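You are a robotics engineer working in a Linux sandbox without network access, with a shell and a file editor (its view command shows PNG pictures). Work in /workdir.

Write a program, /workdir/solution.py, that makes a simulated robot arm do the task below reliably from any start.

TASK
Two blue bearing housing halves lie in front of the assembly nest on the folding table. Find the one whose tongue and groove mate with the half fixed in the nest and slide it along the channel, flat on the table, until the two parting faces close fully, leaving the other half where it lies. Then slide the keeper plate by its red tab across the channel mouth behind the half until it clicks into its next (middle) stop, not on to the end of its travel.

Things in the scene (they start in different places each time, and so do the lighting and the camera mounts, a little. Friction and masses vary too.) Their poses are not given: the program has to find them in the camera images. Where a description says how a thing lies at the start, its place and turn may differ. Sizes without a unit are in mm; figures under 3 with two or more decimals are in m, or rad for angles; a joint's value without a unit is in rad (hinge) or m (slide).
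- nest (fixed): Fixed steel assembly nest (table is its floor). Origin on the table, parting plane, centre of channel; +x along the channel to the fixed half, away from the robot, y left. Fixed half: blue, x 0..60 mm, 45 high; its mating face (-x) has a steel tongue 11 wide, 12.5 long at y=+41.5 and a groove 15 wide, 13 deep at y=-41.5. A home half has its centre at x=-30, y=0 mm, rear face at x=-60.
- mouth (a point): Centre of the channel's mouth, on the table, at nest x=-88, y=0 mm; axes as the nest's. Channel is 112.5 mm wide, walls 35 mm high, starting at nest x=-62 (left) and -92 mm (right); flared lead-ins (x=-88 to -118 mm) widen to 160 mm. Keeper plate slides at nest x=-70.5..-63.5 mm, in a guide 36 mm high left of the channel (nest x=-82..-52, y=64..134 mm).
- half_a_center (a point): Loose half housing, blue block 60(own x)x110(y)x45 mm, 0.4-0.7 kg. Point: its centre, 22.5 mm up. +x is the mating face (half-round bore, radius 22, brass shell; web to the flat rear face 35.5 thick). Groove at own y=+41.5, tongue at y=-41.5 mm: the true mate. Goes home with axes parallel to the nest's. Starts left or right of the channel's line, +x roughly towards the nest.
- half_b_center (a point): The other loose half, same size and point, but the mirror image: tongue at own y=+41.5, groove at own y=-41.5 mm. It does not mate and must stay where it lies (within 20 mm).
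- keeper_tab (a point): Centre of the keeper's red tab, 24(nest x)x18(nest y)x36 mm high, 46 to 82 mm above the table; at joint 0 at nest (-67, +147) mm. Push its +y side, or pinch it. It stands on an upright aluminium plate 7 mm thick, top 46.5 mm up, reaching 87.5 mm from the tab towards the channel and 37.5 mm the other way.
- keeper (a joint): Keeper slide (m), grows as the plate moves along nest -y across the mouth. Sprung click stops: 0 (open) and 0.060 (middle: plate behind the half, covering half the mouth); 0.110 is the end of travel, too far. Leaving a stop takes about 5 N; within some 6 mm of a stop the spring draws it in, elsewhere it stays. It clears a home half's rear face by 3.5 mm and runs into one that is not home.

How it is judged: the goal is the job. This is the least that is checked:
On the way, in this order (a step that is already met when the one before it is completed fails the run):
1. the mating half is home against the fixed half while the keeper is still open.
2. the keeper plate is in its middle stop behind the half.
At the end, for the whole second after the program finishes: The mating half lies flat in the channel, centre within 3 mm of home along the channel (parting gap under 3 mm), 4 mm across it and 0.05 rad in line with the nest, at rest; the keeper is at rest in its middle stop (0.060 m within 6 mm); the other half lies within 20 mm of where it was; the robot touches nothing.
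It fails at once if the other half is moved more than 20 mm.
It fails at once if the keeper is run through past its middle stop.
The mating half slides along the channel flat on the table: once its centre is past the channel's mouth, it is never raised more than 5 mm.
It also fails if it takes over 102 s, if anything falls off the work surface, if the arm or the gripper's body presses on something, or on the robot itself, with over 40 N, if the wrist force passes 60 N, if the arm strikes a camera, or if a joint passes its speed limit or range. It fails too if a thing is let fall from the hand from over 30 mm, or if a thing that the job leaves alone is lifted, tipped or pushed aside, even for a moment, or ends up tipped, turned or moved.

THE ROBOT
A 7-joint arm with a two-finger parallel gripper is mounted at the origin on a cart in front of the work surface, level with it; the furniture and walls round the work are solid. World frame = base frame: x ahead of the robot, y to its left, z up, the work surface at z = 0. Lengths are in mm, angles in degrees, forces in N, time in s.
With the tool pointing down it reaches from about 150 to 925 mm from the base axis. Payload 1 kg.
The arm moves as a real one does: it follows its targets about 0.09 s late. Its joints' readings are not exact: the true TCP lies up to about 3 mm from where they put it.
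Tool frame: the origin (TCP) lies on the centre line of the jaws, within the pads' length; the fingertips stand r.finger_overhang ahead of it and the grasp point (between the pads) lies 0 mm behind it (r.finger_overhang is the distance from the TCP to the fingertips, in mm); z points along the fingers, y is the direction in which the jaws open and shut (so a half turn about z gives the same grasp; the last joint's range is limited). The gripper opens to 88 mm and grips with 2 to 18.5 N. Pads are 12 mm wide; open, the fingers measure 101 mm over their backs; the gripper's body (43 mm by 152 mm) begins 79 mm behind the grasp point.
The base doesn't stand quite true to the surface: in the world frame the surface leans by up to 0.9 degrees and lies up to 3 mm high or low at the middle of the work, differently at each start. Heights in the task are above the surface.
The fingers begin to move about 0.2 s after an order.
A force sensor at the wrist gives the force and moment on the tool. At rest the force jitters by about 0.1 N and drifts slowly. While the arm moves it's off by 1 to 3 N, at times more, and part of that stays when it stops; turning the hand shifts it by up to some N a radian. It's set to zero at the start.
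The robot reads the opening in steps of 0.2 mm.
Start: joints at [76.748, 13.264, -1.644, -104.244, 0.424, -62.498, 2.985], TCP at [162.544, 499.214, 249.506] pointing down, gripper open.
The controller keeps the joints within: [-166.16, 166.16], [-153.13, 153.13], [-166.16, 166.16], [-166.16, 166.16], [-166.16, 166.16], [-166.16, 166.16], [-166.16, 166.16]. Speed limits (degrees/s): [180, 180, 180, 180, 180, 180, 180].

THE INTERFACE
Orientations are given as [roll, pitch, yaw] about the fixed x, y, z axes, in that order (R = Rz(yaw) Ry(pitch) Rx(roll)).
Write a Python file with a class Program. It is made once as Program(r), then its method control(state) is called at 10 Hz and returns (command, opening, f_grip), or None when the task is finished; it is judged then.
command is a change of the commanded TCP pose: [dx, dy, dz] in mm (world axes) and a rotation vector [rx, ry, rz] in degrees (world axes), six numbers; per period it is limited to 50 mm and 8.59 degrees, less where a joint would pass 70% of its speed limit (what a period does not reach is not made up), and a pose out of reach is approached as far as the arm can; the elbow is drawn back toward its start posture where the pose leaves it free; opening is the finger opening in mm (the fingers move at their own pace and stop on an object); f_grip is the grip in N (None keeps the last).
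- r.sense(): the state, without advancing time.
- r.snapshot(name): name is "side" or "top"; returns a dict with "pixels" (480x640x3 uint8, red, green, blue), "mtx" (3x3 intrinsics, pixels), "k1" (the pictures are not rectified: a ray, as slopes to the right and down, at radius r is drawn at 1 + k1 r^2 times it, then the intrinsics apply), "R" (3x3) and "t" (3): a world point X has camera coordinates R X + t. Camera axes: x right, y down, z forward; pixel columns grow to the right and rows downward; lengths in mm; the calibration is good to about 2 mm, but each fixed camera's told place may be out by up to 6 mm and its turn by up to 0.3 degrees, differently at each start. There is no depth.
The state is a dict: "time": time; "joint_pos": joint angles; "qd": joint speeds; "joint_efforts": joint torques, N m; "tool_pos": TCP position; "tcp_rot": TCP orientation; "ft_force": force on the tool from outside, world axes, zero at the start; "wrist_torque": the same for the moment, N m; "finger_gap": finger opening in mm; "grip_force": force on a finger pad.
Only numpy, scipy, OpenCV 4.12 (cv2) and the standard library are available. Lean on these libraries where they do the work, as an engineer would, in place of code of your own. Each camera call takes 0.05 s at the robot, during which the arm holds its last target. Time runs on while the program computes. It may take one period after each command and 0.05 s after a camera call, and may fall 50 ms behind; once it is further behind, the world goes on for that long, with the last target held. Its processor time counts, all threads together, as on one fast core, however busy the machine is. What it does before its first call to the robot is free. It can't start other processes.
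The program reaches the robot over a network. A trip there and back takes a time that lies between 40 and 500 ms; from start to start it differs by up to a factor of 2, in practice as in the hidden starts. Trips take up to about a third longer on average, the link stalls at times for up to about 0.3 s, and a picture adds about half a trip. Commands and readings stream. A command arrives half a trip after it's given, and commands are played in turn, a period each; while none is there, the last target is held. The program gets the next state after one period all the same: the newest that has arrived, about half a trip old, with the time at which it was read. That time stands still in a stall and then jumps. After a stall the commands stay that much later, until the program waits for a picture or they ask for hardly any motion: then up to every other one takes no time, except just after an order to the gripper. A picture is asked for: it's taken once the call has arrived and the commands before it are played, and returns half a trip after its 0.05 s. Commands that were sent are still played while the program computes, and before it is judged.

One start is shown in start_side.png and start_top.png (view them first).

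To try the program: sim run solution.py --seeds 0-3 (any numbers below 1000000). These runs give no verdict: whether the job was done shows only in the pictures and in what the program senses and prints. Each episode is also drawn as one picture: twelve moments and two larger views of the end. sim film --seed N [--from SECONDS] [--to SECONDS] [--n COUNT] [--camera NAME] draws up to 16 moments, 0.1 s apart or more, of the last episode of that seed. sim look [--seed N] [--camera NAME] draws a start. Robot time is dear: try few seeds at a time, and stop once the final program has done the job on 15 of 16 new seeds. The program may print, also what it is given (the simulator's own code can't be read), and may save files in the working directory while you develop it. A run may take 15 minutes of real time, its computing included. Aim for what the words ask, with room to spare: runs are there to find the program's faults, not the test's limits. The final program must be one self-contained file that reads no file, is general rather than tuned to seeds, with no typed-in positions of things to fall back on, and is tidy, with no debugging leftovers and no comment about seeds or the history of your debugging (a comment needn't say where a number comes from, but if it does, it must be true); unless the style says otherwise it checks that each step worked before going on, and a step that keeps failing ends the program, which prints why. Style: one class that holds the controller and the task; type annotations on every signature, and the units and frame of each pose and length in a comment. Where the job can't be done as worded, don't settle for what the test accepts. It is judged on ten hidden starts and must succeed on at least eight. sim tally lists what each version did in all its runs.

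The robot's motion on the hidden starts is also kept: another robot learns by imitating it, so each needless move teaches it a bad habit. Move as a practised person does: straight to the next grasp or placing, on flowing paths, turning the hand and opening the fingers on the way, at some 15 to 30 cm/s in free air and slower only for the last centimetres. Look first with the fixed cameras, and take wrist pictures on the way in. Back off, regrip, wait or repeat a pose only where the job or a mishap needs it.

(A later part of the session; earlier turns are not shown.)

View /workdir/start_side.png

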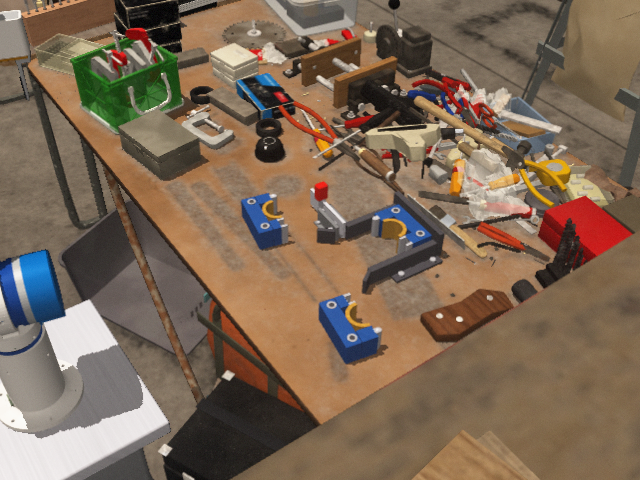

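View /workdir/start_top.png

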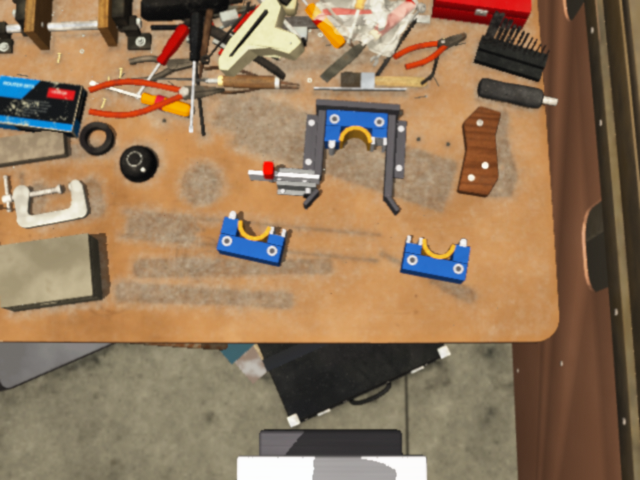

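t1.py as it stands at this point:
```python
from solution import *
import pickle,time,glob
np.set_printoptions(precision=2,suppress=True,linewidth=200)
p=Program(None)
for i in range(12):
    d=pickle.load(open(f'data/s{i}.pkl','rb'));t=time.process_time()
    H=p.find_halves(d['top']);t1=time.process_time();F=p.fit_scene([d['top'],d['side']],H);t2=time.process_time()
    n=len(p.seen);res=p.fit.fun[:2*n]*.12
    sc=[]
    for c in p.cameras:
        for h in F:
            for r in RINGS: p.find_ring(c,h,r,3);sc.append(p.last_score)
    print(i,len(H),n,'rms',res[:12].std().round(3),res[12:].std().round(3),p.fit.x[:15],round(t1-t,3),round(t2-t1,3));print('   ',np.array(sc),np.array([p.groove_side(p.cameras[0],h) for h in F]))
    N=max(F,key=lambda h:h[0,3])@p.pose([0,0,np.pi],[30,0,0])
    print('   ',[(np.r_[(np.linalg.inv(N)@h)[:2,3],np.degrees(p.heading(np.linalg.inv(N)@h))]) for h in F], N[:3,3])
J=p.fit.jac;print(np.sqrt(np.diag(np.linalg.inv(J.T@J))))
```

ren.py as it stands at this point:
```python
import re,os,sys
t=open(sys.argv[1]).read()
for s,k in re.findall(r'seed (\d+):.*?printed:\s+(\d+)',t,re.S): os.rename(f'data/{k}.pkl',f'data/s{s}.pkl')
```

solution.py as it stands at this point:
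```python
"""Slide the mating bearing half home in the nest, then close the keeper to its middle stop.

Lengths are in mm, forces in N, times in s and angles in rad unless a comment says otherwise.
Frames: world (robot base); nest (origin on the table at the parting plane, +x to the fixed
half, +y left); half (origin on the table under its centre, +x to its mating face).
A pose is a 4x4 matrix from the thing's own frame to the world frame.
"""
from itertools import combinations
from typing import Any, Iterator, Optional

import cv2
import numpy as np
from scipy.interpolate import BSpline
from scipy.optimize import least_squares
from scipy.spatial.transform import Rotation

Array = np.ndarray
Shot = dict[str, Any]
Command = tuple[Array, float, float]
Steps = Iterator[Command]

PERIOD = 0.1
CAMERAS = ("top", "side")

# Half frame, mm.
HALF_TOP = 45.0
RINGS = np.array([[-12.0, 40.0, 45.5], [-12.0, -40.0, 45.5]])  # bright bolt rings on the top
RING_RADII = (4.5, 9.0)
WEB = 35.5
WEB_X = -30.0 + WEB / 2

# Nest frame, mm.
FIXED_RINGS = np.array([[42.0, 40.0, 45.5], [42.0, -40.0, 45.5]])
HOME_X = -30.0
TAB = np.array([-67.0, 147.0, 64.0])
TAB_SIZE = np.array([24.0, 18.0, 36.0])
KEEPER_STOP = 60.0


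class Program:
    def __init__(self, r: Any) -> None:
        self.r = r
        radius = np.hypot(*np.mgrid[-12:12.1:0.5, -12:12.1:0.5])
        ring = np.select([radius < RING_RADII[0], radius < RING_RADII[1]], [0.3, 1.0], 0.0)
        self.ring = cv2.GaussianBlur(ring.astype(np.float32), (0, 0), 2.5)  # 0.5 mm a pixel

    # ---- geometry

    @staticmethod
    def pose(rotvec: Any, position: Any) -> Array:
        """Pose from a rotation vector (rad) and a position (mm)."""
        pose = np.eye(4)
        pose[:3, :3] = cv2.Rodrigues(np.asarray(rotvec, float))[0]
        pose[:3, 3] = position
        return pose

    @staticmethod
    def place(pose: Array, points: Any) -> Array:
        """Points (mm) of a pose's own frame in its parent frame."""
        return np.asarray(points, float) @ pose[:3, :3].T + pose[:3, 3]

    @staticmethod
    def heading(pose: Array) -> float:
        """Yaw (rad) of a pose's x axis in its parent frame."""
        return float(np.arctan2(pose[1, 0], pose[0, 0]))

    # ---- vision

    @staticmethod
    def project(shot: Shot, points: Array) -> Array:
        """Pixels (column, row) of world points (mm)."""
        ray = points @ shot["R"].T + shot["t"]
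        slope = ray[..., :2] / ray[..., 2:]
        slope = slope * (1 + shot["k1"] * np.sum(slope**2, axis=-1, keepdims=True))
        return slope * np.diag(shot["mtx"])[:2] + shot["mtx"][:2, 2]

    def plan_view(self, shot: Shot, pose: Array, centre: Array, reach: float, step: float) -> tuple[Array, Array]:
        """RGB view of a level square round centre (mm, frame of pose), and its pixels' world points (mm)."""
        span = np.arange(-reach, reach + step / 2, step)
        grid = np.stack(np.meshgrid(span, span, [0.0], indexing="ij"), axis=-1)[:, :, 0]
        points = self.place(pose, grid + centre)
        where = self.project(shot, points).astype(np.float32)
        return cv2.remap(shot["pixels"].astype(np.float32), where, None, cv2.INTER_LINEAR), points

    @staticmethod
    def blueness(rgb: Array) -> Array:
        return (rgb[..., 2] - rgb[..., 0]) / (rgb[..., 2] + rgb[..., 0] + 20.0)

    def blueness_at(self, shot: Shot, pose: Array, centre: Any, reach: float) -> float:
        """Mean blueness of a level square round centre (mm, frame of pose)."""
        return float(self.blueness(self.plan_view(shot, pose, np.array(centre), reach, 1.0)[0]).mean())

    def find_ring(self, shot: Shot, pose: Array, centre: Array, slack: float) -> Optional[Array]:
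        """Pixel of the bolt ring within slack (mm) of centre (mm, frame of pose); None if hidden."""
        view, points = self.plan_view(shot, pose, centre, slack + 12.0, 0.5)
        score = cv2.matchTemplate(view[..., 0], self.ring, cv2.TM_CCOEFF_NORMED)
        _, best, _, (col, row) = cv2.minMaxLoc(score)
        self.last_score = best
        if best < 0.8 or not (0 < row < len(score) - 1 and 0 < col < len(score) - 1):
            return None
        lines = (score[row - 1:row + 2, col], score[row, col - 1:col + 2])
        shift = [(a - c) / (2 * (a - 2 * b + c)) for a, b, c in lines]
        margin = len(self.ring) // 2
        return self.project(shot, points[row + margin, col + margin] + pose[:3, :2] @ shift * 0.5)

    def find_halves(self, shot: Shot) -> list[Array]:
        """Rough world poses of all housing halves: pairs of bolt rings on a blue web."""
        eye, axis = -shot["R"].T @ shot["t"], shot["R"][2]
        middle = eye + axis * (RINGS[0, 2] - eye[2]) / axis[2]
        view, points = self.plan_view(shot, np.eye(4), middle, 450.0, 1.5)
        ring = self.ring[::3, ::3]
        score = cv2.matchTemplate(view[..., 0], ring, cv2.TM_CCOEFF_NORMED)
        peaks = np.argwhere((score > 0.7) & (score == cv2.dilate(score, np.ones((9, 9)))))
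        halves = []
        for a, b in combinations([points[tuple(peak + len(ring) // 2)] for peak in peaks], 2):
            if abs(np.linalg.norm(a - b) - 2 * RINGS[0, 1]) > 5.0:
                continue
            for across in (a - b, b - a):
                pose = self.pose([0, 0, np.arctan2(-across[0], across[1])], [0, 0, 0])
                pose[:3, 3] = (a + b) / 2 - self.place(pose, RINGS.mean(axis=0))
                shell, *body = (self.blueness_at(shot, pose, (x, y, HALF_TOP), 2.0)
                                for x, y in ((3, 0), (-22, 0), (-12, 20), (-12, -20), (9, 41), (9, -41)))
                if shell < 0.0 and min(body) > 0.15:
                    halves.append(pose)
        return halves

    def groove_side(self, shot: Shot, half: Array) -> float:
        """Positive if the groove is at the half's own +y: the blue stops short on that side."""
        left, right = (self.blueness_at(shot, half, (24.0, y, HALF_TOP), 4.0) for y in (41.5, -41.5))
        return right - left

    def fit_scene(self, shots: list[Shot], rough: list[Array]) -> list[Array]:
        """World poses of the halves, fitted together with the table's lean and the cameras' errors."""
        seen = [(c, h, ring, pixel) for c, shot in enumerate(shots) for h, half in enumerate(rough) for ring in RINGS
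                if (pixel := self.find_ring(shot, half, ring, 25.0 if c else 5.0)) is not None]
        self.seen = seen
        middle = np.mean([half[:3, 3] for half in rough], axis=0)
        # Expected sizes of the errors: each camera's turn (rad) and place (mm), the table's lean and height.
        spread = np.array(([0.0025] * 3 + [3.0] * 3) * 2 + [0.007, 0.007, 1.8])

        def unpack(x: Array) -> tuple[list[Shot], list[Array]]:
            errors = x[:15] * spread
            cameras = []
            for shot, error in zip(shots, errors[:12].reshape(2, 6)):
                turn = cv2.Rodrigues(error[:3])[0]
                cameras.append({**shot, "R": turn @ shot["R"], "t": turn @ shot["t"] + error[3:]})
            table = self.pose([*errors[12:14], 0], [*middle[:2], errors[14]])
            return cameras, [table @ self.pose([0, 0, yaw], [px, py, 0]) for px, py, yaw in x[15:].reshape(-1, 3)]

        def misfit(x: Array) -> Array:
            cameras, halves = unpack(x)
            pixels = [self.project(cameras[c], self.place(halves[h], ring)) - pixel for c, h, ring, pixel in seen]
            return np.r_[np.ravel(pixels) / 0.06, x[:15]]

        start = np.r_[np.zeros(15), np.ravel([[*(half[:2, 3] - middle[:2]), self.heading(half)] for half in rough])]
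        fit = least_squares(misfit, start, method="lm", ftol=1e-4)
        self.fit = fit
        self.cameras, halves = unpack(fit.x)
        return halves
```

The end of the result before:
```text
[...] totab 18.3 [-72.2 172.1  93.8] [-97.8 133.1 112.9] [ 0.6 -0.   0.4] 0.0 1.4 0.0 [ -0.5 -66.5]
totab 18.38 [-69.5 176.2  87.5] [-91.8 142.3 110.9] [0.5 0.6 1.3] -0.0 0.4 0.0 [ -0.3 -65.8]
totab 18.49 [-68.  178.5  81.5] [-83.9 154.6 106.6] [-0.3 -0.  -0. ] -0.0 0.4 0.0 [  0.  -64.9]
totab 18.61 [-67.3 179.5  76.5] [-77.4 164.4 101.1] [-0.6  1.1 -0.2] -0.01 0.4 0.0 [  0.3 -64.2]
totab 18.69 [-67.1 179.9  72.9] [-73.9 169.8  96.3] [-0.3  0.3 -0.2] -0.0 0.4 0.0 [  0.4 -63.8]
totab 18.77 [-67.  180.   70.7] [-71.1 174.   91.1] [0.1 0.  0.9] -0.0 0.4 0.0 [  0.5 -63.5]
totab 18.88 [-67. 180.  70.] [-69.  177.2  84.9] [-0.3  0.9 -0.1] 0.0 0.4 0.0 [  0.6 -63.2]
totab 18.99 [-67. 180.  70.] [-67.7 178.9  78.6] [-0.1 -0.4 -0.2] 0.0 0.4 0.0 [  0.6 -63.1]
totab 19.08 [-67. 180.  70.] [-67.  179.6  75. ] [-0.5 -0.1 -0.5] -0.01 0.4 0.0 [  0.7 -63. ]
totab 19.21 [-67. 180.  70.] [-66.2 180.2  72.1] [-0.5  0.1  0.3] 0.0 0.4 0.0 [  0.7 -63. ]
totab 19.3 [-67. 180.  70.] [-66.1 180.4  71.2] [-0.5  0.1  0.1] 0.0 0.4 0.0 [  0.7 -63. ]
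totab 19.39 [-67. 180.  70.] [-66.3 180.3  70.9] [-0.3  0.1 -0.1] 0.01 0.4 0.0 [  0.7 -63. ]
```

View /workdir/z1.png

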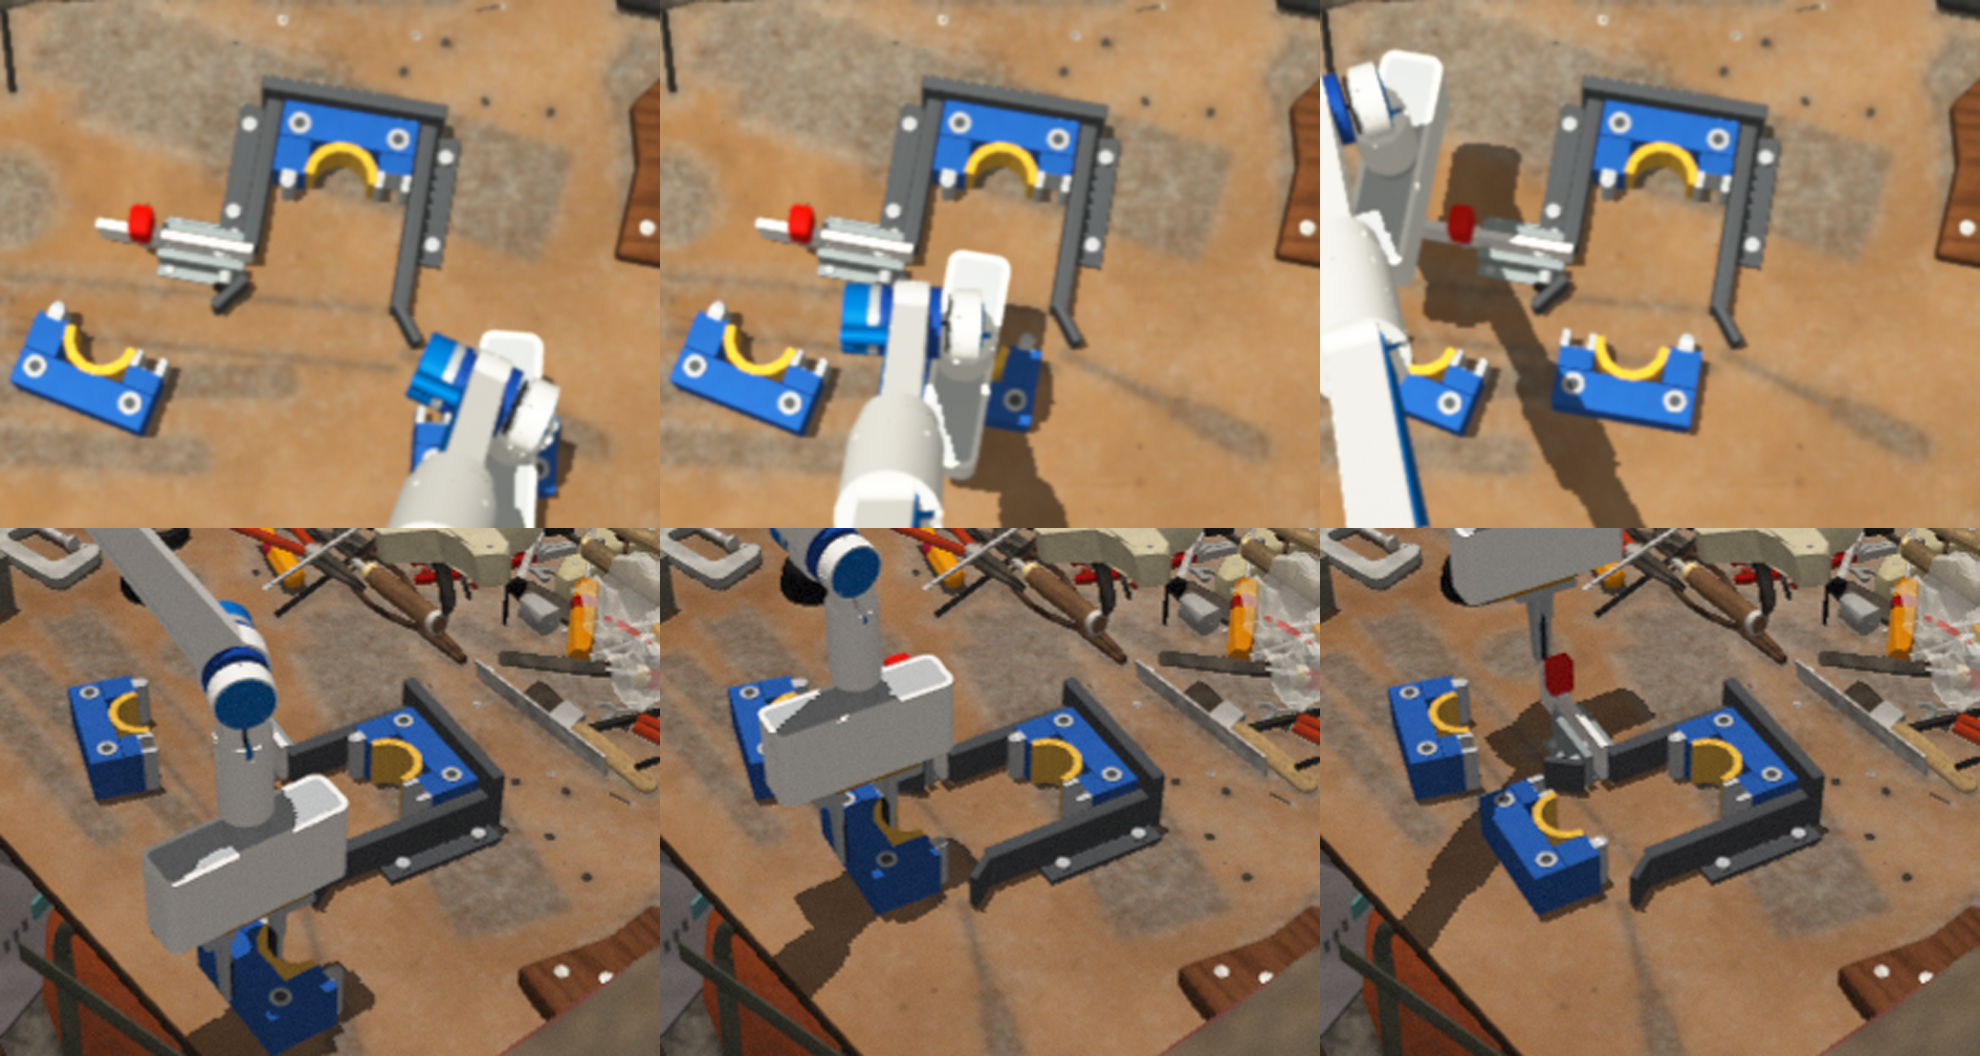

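```bash
cd /workdir; cat > an2.py <<'E'
from solution import *
import pickle
np.set_printoptions(precision=2,suppress=True,linewidth=200)
log,pics,N,A,cams=pickle.load(open('data/exp.pkl','rb'));p=Program(None);Ni=np.linalg.inv(N)
def back(c,uv,F,z):
    s=cv2.undistortPoints(np.array(uv,float).reshape(-1,1,2),c['mtx'],np.array([c['k1'],0,0,0])).reshape(2)
    Fi=np.linalg.inv(F);d=Fi[:3,:3]@c['R'].T@np.r_[s,1];o=p.place(Fi,-c['R'].T@c['t']);return o+d*(z-o[2])/d[2]
for k,H in (('start',A),('grasp',A),('stage',N@p.pose([0,0,0],[-160,0,0])),('tab',N@p.pose([0,0,0],[-160,0,0]))):
    for c in (0,1):
        sh={**cams[c],'pixels':pics[k][c]['pixels']}
        for r in RINGS:
            px=p.find_ring(sh,H,r,10);print(k,c,r,round(p.last_score,2),None if px is None else back(sh,px,H,45.5)-r)
E
python3 an2.py; python3 -c "
import pickle,cv2,numpy as np
log,pics,N,A,cams=pickle.load(open('/workdir/data/exp.pkl','rb'))
f=lambda k,y,x:cv2.resize((255*(pics[k][1]['pixels'][y:y+110,x:x+100,::-1]/255)**.6).astype('uint8'),None,fx=6,fy=6,interpolation=cv2.INTER_CUBIC)
cv2.imwrite('/workdir/z1.png',np.hstack([f('grasp',270,260),f('stage',210,240),f('tab',140,245)]))"
```

View /workdir/z1.png

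```text
start 0 [-12.   40.   45.5] 0.99 [0.01 0.04 0.  ]
start 0 [-12.  -40.   45.5] 0.99 [-0.03 -0.01  0.  ]
start 1 [-12.   40.   45.5] 0.99 [-0.01 -0.03  0.  ]
start 1 [-12.  -40.   45.5] 0.99 [ 0.03 -0.01  0.  ]
grasp 0 [-12.   40.   45.5] 0.44 None
grasp 0 [-12.  -40.   45.5] 0.7 None
grasp 1 [-12.   40.   45.5] 0.35 None
grasp 1 [-12.  -40.   45.5] 0.97 [-0.45 -0.16  0.  ]
stage 0 [-12.   40.   45.5] 0.36 None
stage 0 [-12.  -40.   45.5] 0.99 [ 0.08 -0.25  0.  ]
stage 1 [-12.   40.   45.5] 0.63 None
stage 1 [-12.  -40.   45.5] 0.95 [-0.31 -0.58  0.  ]
tab 0 [-12.   40.   45.5] 0.85 [-0.11 -0.89  0.  ]
tab 0 [-12.  -40.   45.5] 0.99 [-0.71 -0.33  0.  ]
tab 1 [-12.   40.   45.5] 0.84 [-0.15 -0.99  0.  ]
tab 1 [-12.  -40.   45.5] 0.99 [-0.58 -0.36  0.  ]
```

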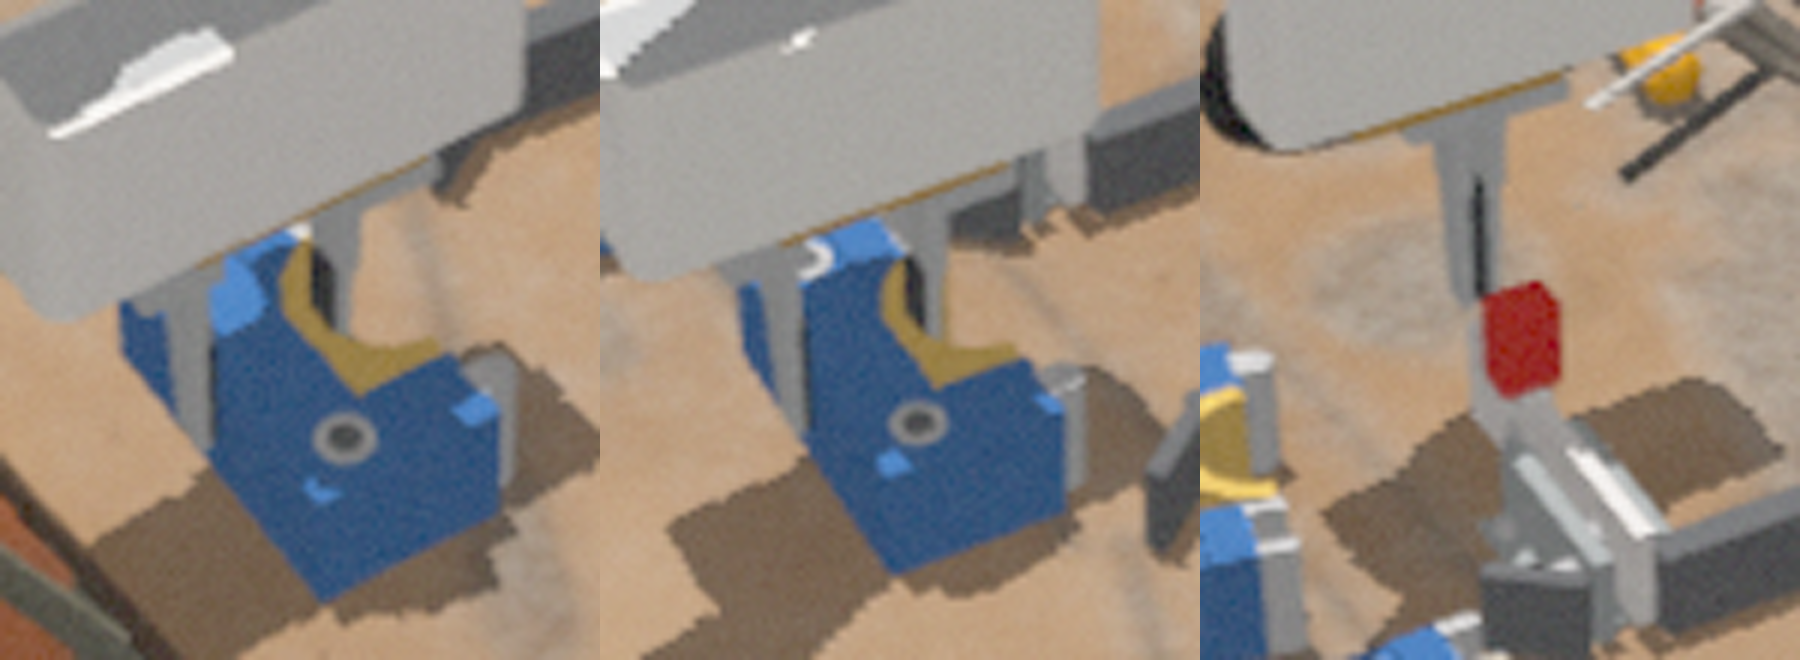

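```bash
cd /workdir; cat > solution.py <<'E'
"""Slide the mating bearing half home in the nest, then push the keeper to its middle stop.

Lengths are in mm, forces in N, times in s and angles in rad unless a comment says otherwise.
Frames: world (robot base); nest (origin on the table at the parting plane, +x towards the fixed
half, +y left); half (origin on the table under its centre, +x towards its mating face).
A pose is a 4x4 matrix (mm) from a thing's own frame to the world frame.
"""
from itertools import combinations
from typing import Any, Generator, Optional

import cv2
import numpy as np
from scipy.interpolate import BSpline
from scipy.optimize import least_squares
from scipy.spatial.transform import Rotation

Array = np.ndarray
Shot = dict[str, Any]
Command = tuple[Array, float, float]
Steps = Generator[Command, None, None]

PERIOD = 0.1  # s
TRIES = 3

# The halves, half frame, mm.
HALF_TOP = 45.0
RINGS = np.array([[-12.0, 40.0, 45.5], [-12.0, -40.0, 45.5]])  # centres of the bright bolt rings
RING_RADIUS = 9.0
WEB = 35.5
GRASP = np.array([-30.0 + WEB / 2, 0.0, 30.0])  # TCP with one finger in the bore, one behind

# The nest, nest frame, mm.
FIXED_X, HOME_X = 30.0, -30.0  # centres of the fixed half and of a home half
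LANE_X = -190.0  # a half centred here passes in front of the lead-ins
TAB = np.array([-67.0, 147.0, 64.0])  # centre of the red tab, keeper open
TAB_SIZE = np.array([24.0, 18.0, 36.0])
KEEPER_STOP, KEEPER_END = 60.0, 110.0  # travel along -y
PUSH_Z, CLEAR_Z = 70.0, 125.0  # TCP heights: pushing the tab, passing over it

# The hand.
PAD_WIDTH = 12.0  # mm
WIDE, LOOSE = 74.0, 54.0  # openings, mm: coming down over the web, letting go inside the bore
GRIP = 14.0  # N
AIR_SPEED, SLIDE_SPEED, CHANNEL_SPEED, TOUCH_SPEED = 280.0, 170.0, 60.0, 25.0  # mm/s
SPEED_UP, SLOW_DOWN = 500.0, 250.0  # mm/s^2
JAM_FORCE = 20.0  # N


class Program:
    """Controller and task. The task is a generator that gives one command a period."""

    def __init__(self, r: Any) -> None:
        self.r = r
        radius = np.hypot(*np.mgrid[-12:12.1:0.5, -12:12.1:0.5])  # mm, 0.5 mm a pixel
        self.ring = cv2.GaussianBlur((radius > RING_RADIUS).astype(np.float32), (0, 0), 2.0)
        self.state: dict[str, Any] = {}
        self.cameras: dict[str, Shot] = {}  # refined "R" and "t" of each camera
        self.nest = np.eye(4)  # world pose of the nest as the cameras see it
        self.target = np.zeros(3)  # commanded TCP position, world, mm
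        self.attitude = Rotation.identity()  # commanded TCP orientation, world
        self.opening = WIDE  # mm
        self.steps = self.task()

    def control(self, state: dict[str, Any]) -> Optional[Command]:
        self.state = state
        try:
            return next(self.steps, None)
        except RuntimeError as reason:
            print(f"Stopped: {reason}")
            return None

    # ------------------------------------------------------------------ the task

    def task(self) -> Steps:
        self.target = np.array(self.state["tool_pos"])
        self.attitude = Rotation.from_euler("xyz", self.state["tcp_rot"], degrees=True)
        half = self.survey()
        yield from self.grasp(half)
        yield from self.slide_home(half)
        yield from self.close_keeper()
        print("Done: the mating half is home and the keeper is in its middle stop.")

    def survey(self) -> Array:
        """Locate the nest and return the world pose of the mating half."""
        for _ in range(TRIES):
            shots = {name: self.r.snapshot(name) for name in ("top", "side")}
            rough = self.find_halves(shots["top"])
            if len(rough) != 3:
                continue
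            halves = self.fit_scene(shots, rough)
            top = {**shots["top"], **self.cameras["top"]}
            nests = [half @ self.pose([0, 0, np.pi], [FIXED_X, 0, 0]) for half in halves]
            fixed = int(np.argmax([self.tab_match(top, nest, 0.0) for nest in nests]))
            self.nest = nests[fixed]
            halves.pop(fixed)
            other, mate = sorted(halves, key=lambda half: self.groove_side(top, half))
            if self.tab_match(top, self.nest, 0.0) > 0.5 and self.groove_side(top, other) < 0 < self.groove_side(top, mate):
                return mate
        raise RuntimeError("the nest with its open keeper and the two loose halves were not found.")

    def grasp(self, half: Array) -> Steps:
        """Come down over the web of the half (world pose) and close on it."""
        way = self.place(half, GRASP + [[0, 0, 170], [0, 0, 50], [0, 0, 0]])
        yield from self.follow(self.plan(way, [AIR_SPEED, AIR_SPEED, 150.0, 40.0]), self.hand_along(half))
        self.opening = 0.0
        yield from self.hold(0.5)

    def slide_home(self, half: Array) -> Steps:
        """Slide the held half (world pose before the grasp) along the table until it is home."""
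        half = self.locate_held(half)
        self.state = self.r.sense()
        for _ in range(10):
            if self.state["grip_force"] > GRIP / 2:
                break
            yield from self.hold(PERIOD)
        self.check_grip()
        in_hand = self.place(np.linalg.inv(half), self.state["tool_pos"])  # TCP, half frame, mm
        in_hand[2] = GRASP[2]
        way = np.array([[LANE_X, 0, 0], [-80, 0, 0], [HOME_X + 1.0, 0, 0]])
        speeds = [SLIDE_SPEED, SLIDE_SPEED, CHANNEL_SPEED / 2, CHANNEL_SPEED / 2]
        yield from self.slide(self.plan(self.place(self.nest, way + in_hand), speeds))
        seen = self.place(np.linalg.inv(self.nest), self.locate_held(self.nest @ self.pose([0, 0, 0], [HOME_X, 0, 0]))[:3, 3])
        self.state = self.r.sense()
        print('home', seen, self.force())

    def close_keeper(self) -> Steps:
        self.opening = LOOSE
        yield from self.hold(0.3)
        x, y, _ = self.tcp()
        touch = TAB[1] + (TAB_SIZE[1] + PAD_WIDTH) / 2
        way = [[x, y, CLEAR_Z - 15], [TAB[0], touch - 60, CLEAR_Z], [TAB[0], touch + 25, CLEAR_Z], [TAB[0], touch + 22, PUSH_Z],
               [TAB[0], touch, PUSH_Z], [TAB[0], touch - 55, PUSH_Z]]
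        for point in self.plan(self.place(self.nest, way), [150, AIR_SPEED, AIR_SPEED, 150, 40, 15, 15]):
            if self.place(np.linalg.inv(self.nest), point)[2] > 80:
                self.opening = 0.0
            yield self.command(point)
        yield from self.hold(0.5)
        print('keeper', self.keeper_travel(self.picture("side")))
        yield from self.follow(self.plan(self.place(self.nest, [[TAB[0], touch - 45, PUSH_Z + 5], [TAB[0], touch - 45, CLEAR_Z]]), [150] * 3))
        yield from self.hold(0.3)
        print('keeper', self.keeper_travel(self.picture("side")), self.keeper_travel(self.picture("top")))

    def check_grip(self) -> None:
        if not WEB - 2 < self.state["finger_gap"] < WEB + 10:
            raise RuntimeError(f"the web is not between the fingers (gap {self.state['finger_gap']:.1f} mm).")

    # ------------------------------------------------------------------ motion

    def command(self, target: Array, attitude: Optional[Rotation] = None) -> Command:
        """One period's command to a TCP position (world, mm) and orientation (world)."""
        attitude = self.attitude if attitude is None else attitude
        change = np.r_[target - self.target, (attitude * self.attitude.inv()).as_rotvec(degrees=True)]
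        self.target, self.attitude = target, attitude
        return change, self.opening, GRIP

    def hold(self, seconds: float) -> Steps:
        for _ in range(round(seconds / PERIOD)):
            yield self.command(self.target)

    def plan(self, way: Array, speeds: list[float]) -> Array:
        """TCP positions (world, mm), one a period, from rest to rest on a spline that rounds the corners
        of way (world, mm). speeds (mm/s) are the limits at the present target and at each point of way."""
        nodes = np.c_[np.vstack([self.target, way]), speeds]
        degree = min(2, len(way))
        knots = np.r_[[0] * degree, np.linspace(0, 1, len(nodes) - degree + 1), [1] * degree]
        curve = BSpline(knots, nodes, degree)(np.linspace(0, 1, 400))
        arc = np.r_[0, np.cumsum(np.linalg.norm(np.diff(curve[:, :3], axis=0), axis=1) + 1e-6)]
        square = np.r_[0, curve[1:-1, 3], 0] ** 2
        square = np.minimum.accumulate(square - 2 * SPEED_UP * arc) + 2 * SPEED_UP * arc
        square = np.minimum.accumulate((square + 2 * SLOW_DOWN * arc)[::-1])[::-1] - 2 * SLOW_DOWN * arc
        speed = np.sqrt(np.maximum(square, 0))
        time = np.r_[0, np.cumsum(2 * np.diff(arc) / (speed[1:] + speed[:-1]))]
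        ticks = np.linspace(0, time[-1], int(np.ceil(time[-1] / PERIOD)) + 1)[1:]
        return np.stack([np.interp(ticks, time, axis) for axis in curve[:, :3].T], axis=1)

    def turning(self, attitude: Rotation, count: int, share: float) -> Rotation:
        """count orientations (world) that ease round to attitude within the given share of them."""
        done = np.minimum(np.arange(1, count + 1) / (share * count), 1.0)
        turn = (attitude * self.attitude.inv()).as_rotvec()
        return Rotation.from_rotvec(np.outer(done**2 * (3 - 2 * done), turn)) * self.attitude

    def follow(self, path: Array, attitude: Optional[Rotation] = None) -> Steps:
        """Move through free air along path (world, mm), turning to attitude (world) on the way."""
        attitude = self.attitude if attitude is None else attitude
        for point, turned in zip(path, self.turning(attitude, len(path), 0.8)):
            yield self.command(point, turned)

    def slide(self, path: Array) -> Steps:
        """Lead the held half along path (TCP, world, mm), square to the nest, resting on the table and
        giving way to the channel's walls. Ends early if the half runs into something."""
        give = np.array([0.0, 0.0, -0.5])  # offset from the path, nest frame, mm
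        for point, turned in zip(path, self.turning(self.hand_along(self.nest), len(path), 0.35)):
            self.check_grip()
            along, across, up = self.force()
            if along < -JAM_FORCE:
                return
            give[1] += 0.03 * (across - np.clip(across, -4.0, 4.0))
            give[2] += 0.015 * (up - 1.0)
            yield self.command(point + self.nest[:3, :3] @ give, turned)

    def tcp(self) -> Array:
        """Measured TCP position, nest frame, mm."""
        return self.place(np.linalg.inv(self.nest), self.state["tool_pos"])

    def force(self) -> Array:
        """Force on the tool, nest axes, N."""
        return self.state["ft_force"] @ self.nest[:3, :3]

    # ------------------------------------------------------------------ geometry

    @staticmethod
    def pose(rotvec: Any, position: Any) -> Array:
        """Pose from a rotation vector (rad) and a position (mm)."""
        pose = np.eye(4)
        pose[:3, :3] = cv2.Rodrigues(np.asarray(rotvec, float))[0]
        pose[:3, 3] = position
        return pose

    @staticmethod
    def place(pose: Array, points: Any) -> Array:
        """Points (mm) of a pose's own frame, in its parent frame."""
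        return np.asarray(points, float) @ pose[:3, :3].T + pose[:3, 3]

    @staticmethod
    def hand_along(pose: Array) -> Rotation:
        """Tool orientation (world) that points down and opens the jaws along the x axis of a world pose."""
        return Rotation.from_matrix(pose[:3, :3]) * Rotation.from_euler("xyz", [np.pi, 0, np.pi / 2])

    # ------------------------------------------------------------------ vision

    def picture(self, name: str) -> Shot:
        """A new picture with the camera's refined calibration."""
        return {**self.r.snapshot(name), **self.cameras[name]}

    @staticmethod
    def project(shot: Shot, points: Array) -> Array:
        """Pixels (column, row) of world points (mm)."""
        ray = points @ shot["R"].T + shot["t"]
        slope = ray[..., :2] / ray[..., 2:]
        slope = slope * (1 + shot["k1"] * np.sum(slope**2, axis=-1, keepdims=True))
        return slope * np.diag(shot["mtx"])[:2] + shot["mtx"][:2, 2]

    def colours(self, shot: Shot, points: Array) -> Array:
        """Red, green and blue planes seen at a 2-D array of world points (mm)."""
        where = self.project(shot, points).astype(np.float32)
        return np.moveaxis(cv2.remap(shot["pixels"], where, None, cv2.INTER_LINEAR), -1, 0).astype(np.float32)

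    def blue_view(self, shot: Shot, pose: Array, centre: Any, reach: float, step: float) -> tuple[Array, Array]:
        """Blueness (0..1, unchanged by shadows) of a level square within reach (mm) of centre (mm, frame
        of pose) at step mm a pixel, and the world points (mm) of its pixels."""
        span = np.arange(-reach, reach + step / 2, step)
        points = self.place(pose, np.stack(np.meshgrid(span, span, [0.0], indexing="ij"), axis=-1)[:, :, 0] + centre)
        red, _, blue = self.colours(shot, points)
        return np.maximum(blue - red, 0) / (blue + 5.0), points

    def blueness(self, shot: Shot, half: Array, x: float, y: float) -> float:
        """Blueness of the top of a half (world pose) at x, y (half frame, mm)."""
        return float(self.blue_view(shot, half, (x, y, HALF_TOP), 2.0, 1.0)[0].mean())

    def groove_side(self, shot: Shot, half: Array) -> float:
        """Positive if the half (world pose) has its groove at its own +y, where the blue then stops short."""
        return self.blueness(shot, half, 24.0, -41.5) - self.blueness(shot, half, 24.0, 41.5)

    def find_ring(self, shot: Shot, half: Array, ring: Array, slack: float) -> Optional[Array]:
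        """World point (mm) of the bolt ring seen within slack (mm) of ring (half frame); None if hidden."""
        view, points = self.blue_view(shot, half, ring, slack + 12.0, 0.5)
        score = cv2.matchTemplate(view, self.ring, cv2.TM_CCOEFF_NORMED)
        _, best, _, (col, row) = cv2.minMaxLoc(score)
        self.last_score = best
        if best < 0.88 or not (0 < row < len(score) - 1 and 0 < col < len(score) - 1):
            return None
        shift = [(a - c) / (2 * (a - 2 * b + c)) for a, b, c in (score[row - 1:row + 2, col], score[row, col - 1:col + 2])]
        margin = len(self.ring) // 2
        return points[row + margin, col + margin] + half[:3, :2] @ shift * 0.5

    def find_halves(self, shot: Shot) -> list[Array]:
        """Rough world poses of all the halves: pairs of bolt rings on a blue body with a shell in front."""
        eye, axis = -shot["R"].T @ shot["t"], shot["R"][2]
        middle = eye + axis * (RINGS[0, 2] - eye[2]) / axis[2]  # world, mm
        view, points = self.blue_view(shot, np.eye(4), middle, 450.0, 1.5)
        ring = self.ring[::3, ::3]
        score = cv2.matchTemplate(view, ring, cv2.TM_CCOEFF_NORMED)
        peaks = (score > 0.75) & (score == cv2.dilate(score, np.ones((9, 9))))
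        peaks &= cv2.matchTemplate(view, ring / ring.sum(), cv2.TM_CCORR) > 0.2
        halves = []
        for a, b in combinations([points[tuple(peak + len(ring) // 2)] for peak in np.argwhere(peaks)], 2):
            if abs(np.linalg.norm(a - b) - 2 * RINGS[0, 1]) > 5.0:
                continue
            for across in (a - b, b - a):
                half = self.pose([0, 0, np.arctan2(-across[0], across[1])], [0, 0, 0])
                half[:3, 3] = (a + b) / 2 - self.place(half, RINGS.mean(axis=0))
                shell, *body = (self.blueness(shot, half, x, y)
                                for x, y in ((3, 0), (-22, 0), (-12, 20), (-12, -20), (9, 41), (9, -41)))
                if shell < 0.2 < min(body):
                    halves.append(half)
        return halves

    def fit_scene(self, shots: dict[str, Shot], rough: list[Array]) -> list[Array]:
        """World poses of the halves, fitted to both pictures along with the table's lean and the cameras'
        mounting errors. Keeps the refined calibration."""
        seen = [(name, index, ring, self.project(shot, point))
                for name, shot in shots.items() for index, half in enumerate(rough) for ring in RINGS
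                if (point := self.find_ring(shot, half, ring, 25.0)) is not None]
        self.seen = seen
        middle = np.mean([half[:2, 3] for half in rough], axis=0)  # world, mm
        # Likely errors: each camera's turn (rad) and place (mm), the table's lean (rad) and height (mm).
        spread = np.array(([0.0025] * 3 + [3.0] * 3) * 2 + [0.007, 0.007, 1.8])

        def unpack(x: Array) -> tuple[dict[str, Shot], list[Array]]:
            errors = x[:15] * spread
            cameras = {}
            for (name, shot), error in zip(shots.items(), errors[:12].reshape(2, 6)):
                turn = cv2.Rodrigues(error[:3])[0]
                cameras[name] = {"R": turn @ shot["R"], "t": turn @ shot["t"] + error[3:]}
            table = self.pose([*errors[12:14], 0], [*middle, errors[14]])
            return cameras, [table @ self.pose([0, 0, yaw], [px, py, 0]) for px, py, yaw in x[15:].reshape(-1, 3)]

        def misfit(x: Array) -> Array:
            cameras, halves = unpack(x)
            pixels = [self.project({**shots[name], **cameras[name]}, self.place(halves[index], ring)) - pixel
                      for name, index, ring, pixel in seen]
            return np.r_[np.ravel(pixels) / 0.1, x[:15]]

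        start = [[*(half[:2, 3] - middle), np.arctan2(half[1, 0], half[0, 0])] for half in rough]
        self.fit = least_squares(misfit, np.r_[np.zeros(15), np.ravel(start)], method="lm", ftol=1e-4)
        self.cameras, halves = unpack(self.fit.x)
        return halves

    def locate_held(self, expected: Array) -> Optional[Array]:
        """World pose of the held half near its expected one, from a ring that the hand leaves in view."""
        for name in ("side", "top"):
            shot = self.picture(name)
            for ring in RINGS[::-1]:
                point = self.find_ring(shot, expected, ring, 16.0)
                if point is not None:
                    return self.pose([0, 0, 0], point - self.place(expected, ring)) @ expected
        return None

    def tab_match(self, shot: Shot, nest: Array, travel: Any) -> Array:
        """Share of the tab that looks red, for each keeper travel (mm) of a nest (world pose)."""
        body = TAB + TAB_SIZE * np.mgrid[-0.5:0.5:5j, -0.5:0.5:10j, -0.5:0.5:5j].reshape(3, -1).T
        red, green, blue = self.colours(shot, self.place(nest, body - np.reshape(travel, (-1, 1, 1)) * [0, 1, 0]))
        return np.mean(red > 2.5 * np.maximum(green, blue), axis=1)

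    def keeper_travel(self, shot: Shot) -> Optional[float]:
        """Keeper travel (mm) seen in a picture; None if the tab is hidden."""
        travels = np.arange(-10.0, KEEPER_END + 10, 0.5)
        match = self.tab_match(shot, self.nest, travels)
        return float(travels[match > 0.9 * match.max()].mean()) if match.max() > 0.6 else None
E
cat > t1.py <<'E'
from solution import *
import pickle,time,glob
np.set_printoptions(precision=2,suppress=True,linewidth=200)
class R:
    def snapshot(s,n): return d[n]
for i in range(12):
    p=Program(R());d=pickle.load(open(f'data/s{i}.pkl','rb'));t=time.process_time()
    A=p.survey();t=time.process_time()-t
    n=len(p.seen);res=p.fit.fun[:2*n]*.1;sc=[]
    F=p.fit_scene({k:d[k] for k in('top','side')},p.find_halves(d['top']))
    for c in ('top','side'):
        for h in F:
            for r in RINGS: p.find_ring(p.picture(c),h,r,3);sc.append(p.last_score)
    print(i,n,round(t,2),res[:12].std().round(3),res[12:].std().round(3),np.array(sc),p.nest[:3,3],p.nest[2,:2]*57.3,(np.linalg.inv(p.nest)@A)[:2,3],[(p.keeper_travel(p.picture(c)),p.tab_match(p.picture(c),p.nest,0)) for c in('top','side')],np.array([p.groove_side(p.picture('top'),h) for h in F]))
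E
python3 t1.py
cat > mk.py <<'E'
# builds dev.py: solution + logging (+ optional fault injection given as python code)
import sys
s=open('solution.py').read()
s+='''
_P=Program
class Program(_P):
    def __init__(s,r):
        s.log=[];s.pics=[];np.set_printoptions(precision=2,suppress=True)
        class R:
            finger_overhang=r.finger_overhang
            def sense(_): return r.sense()
            def snapshot(_,n):
                x=r.snapshot(n);s.pics.append((n,r.sense()['time'],x));return x
        super().__init__(R())
    def control(s,st):
        c=super().control(st);s.log.append((st,s.target.copy(),s.opening))
        if c is None:
            import pickle
            for n in ('top','side'): s.r.snapshot(n)
            k=int(s.pics[0][2]['pixels'].sum());print('KEY',k)
            pickle.dump((s.log,s.pics,s.nest,s.cameras),open(f'/workdir/data/{k}.pkl','wb'))
        return c
'''+(open(sys.argv[1]).read() if len(sys.argv)>1 else '')
open('dev.py','w').write(s)
E
cat > dev.sh <<'E'
python3 mk.py $2; sim run dev.py --seeds $1 | tee dev.log
python3 -c "
import re,os
for s,k in re.findall(r'seed (\d+): ran.*?KEY (\d+)',open('dev.log').read(),re.S): os.rename(f'data/{k}.pkl',f'data/r{s}.pkl')"
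E
cat > an.py <<'E'
from solution import *
import pickle,sys
np.set_printoptions(precision=1,suppress=True,linewidth=200)
log,pics,N,cams=pickle.load(open(f'data/r{sys.argv[1]}.pkl','rb'));p=Program(None);Ni=np.linalg.inv(N)
for s,c,o in log:
  if float(sys.argv[2])<=s['time']<=float(sys.argv[3]): print(round(s['time'],2),p.place(Ni,c),p.place(Ni,s['tool_pos']),s['ft_force']@N[:3,:3],round(s['wrist_torque'][2],2),o,round(s['finger_gap'],1),round(s['grip_force'],1))
E
cat > f_off.py <<'E'
    def grasp(s,half):
        yield from super().grasp(half@s.pose([0,0,0],[4,5,0]))
    def locate_held(s,e):
        h=super().locate_held(e);print('held',None if h is None else (np.linalg.inv(e)@h)[:3,3],s.last_score);return h
E
```

```text
0 12 0.12 0.028 0.026 [0.99 0.99 0.99 0.99 0.99 0.99 0.99 0.99 0.97 0.98 0.99 0.99] [629.58 -35.34  -0.13] [-0.21  0.5 ] [-191.54 -146.54] [(-0.5, array([0.78])), (-0.25, array([0.74]))] [ 0.73 -0.74  0.73]
1 12 0.11 0.021 0.027 [0.99 0.99 0.99 0.99 0.99 0.99 0.98 0.98 0.99 0.99 0.99 0.99] [618.9  -25.59  -2.22] [-0.73  0.1 ] [-185.24  164.05] [(-0.25, array([0.78])), (0.0, array([0.79]))] [ 0.71 -0.71  0.72]
2 12 0.1 0.023 0.018 [0.98 0.99 0.98 0.99 0.98 0.98 0.98 0.98 0.99 0.98 0.98 0.98] [653.67 -49.5    1.32] [0.37 0.6 ] [-193.59  167.09] [(0.0, array([0.74])), (-0.5, array([0.78]))] [ 0.73 -0.73  0.73]
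3 12 0.1 0.032 0.033 [0.99 0.99 0.99 0.99 0.99 0.99 0.98 0.98 0.99 0.99 0.99 0.99] [623.1  -25.18   0.72] [ 0.85 -0.07] [-187.61  165.35] [(0.0, array([0.77])), (-0.5, array([0.78]))] [ 0.75 -0.75  0.75]
4 12 0.09 0.022 0.025 [0.99 0.99 0.99 0.99 0.99 0.99 0.99 0.98 0.99 0.99 0.99 0.99] [661.36  -3.1   -1.19] [-0.54  0.1 ] [-183.19 -158.3 ] [(0.0, array([0.75])), (-0.75, array([0.76]))] [-0.75  0.74  0.74]
5 12 0.09 0.026 0.023 [0.99 0.99 0.99 0.99 0.99 0.99 0.99 0.99 0.98 0.98 0.99 0.99] [669.46 -80.38  -0.78] [0.   0.69] [-188.94  168.09] [(0.0, array([0.77])), (-0.25, array([0.76]))] [-0.72  0.73  0.73]
6 12 0.09 0.028 0.024 [0.98 0.99 0.99 0.99 0.98 0.98 0.95 0.97 0.98 0.98 0.97 0.98] [666.09  92.43   0.51] [-0.43 -0.  ] [-204.62 -160.7 ] [(-0.75, array([0.74])), (-0.75, array([0.78]))] [-0.68  0.64  0.67]
7 12 0.09 0.018 0.024 [0.99 0.99 0.99 0.99 0.99 0.99 0.99 0.99 0.97 0.99 0.99 0.99] [614.59 -71.69   0.43] [0.36 0.66] [-183.41  154.05] [(0.0, array([0.74])), (-0.75, array([0.76]))] [-0.76  0.77  0.76]
8 12 0.09 0.026 0.024 [0.99 0.98 0.98 0.98 0.97 0.97 0.96 0.96 0.97 0.98 0.98 0.96] [687.58  58.85  -0.84] [-0.33 -0.11] [-183.16  155.12] [(-0.5, array([0.77])), (-1.25, array([0.79]))] [ 0.72 -0.71  0.69]
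9 12 0.09 0.019 0.019 [0.99 0.99 0.99 0.98 0.98 0.98 0.99 0.99 0.98 0.98 0.99 0.98] [621.79 -66.44  -1.5 ] [-0.5  -0.06] [-185.29  169.14] [(0.0, array([0.72])), (-0.75, array([0.74]))] [-0.74  0.76  0.74]
10 12 0.09 0.041 0.036 [0.99 0.99 0.99 0.99 0.99 0.99 0.98 0.98 0.98 0.98 0.99 0.99] [629.4  -18.93  -0.65] [-0.61  0.29] [-189.19  151.14] [(-0.25, array([0.72])), (-0.75, array([0.72]))] [-0.66  0.67  0.68]
11 12 0.09 0.019 0.016 [0.99 0.99 0.99 0.99 0.99 0.99 0.99 0.98 0.97 0.99 0.98 0.98] [621.18  12.93   0.07] [ 0.29 -0.22] [-201.07  168.22] [(-0.5, array([0.76])), (-0.75, array([0.71]))] [-0.74  0.73  0.73]
```

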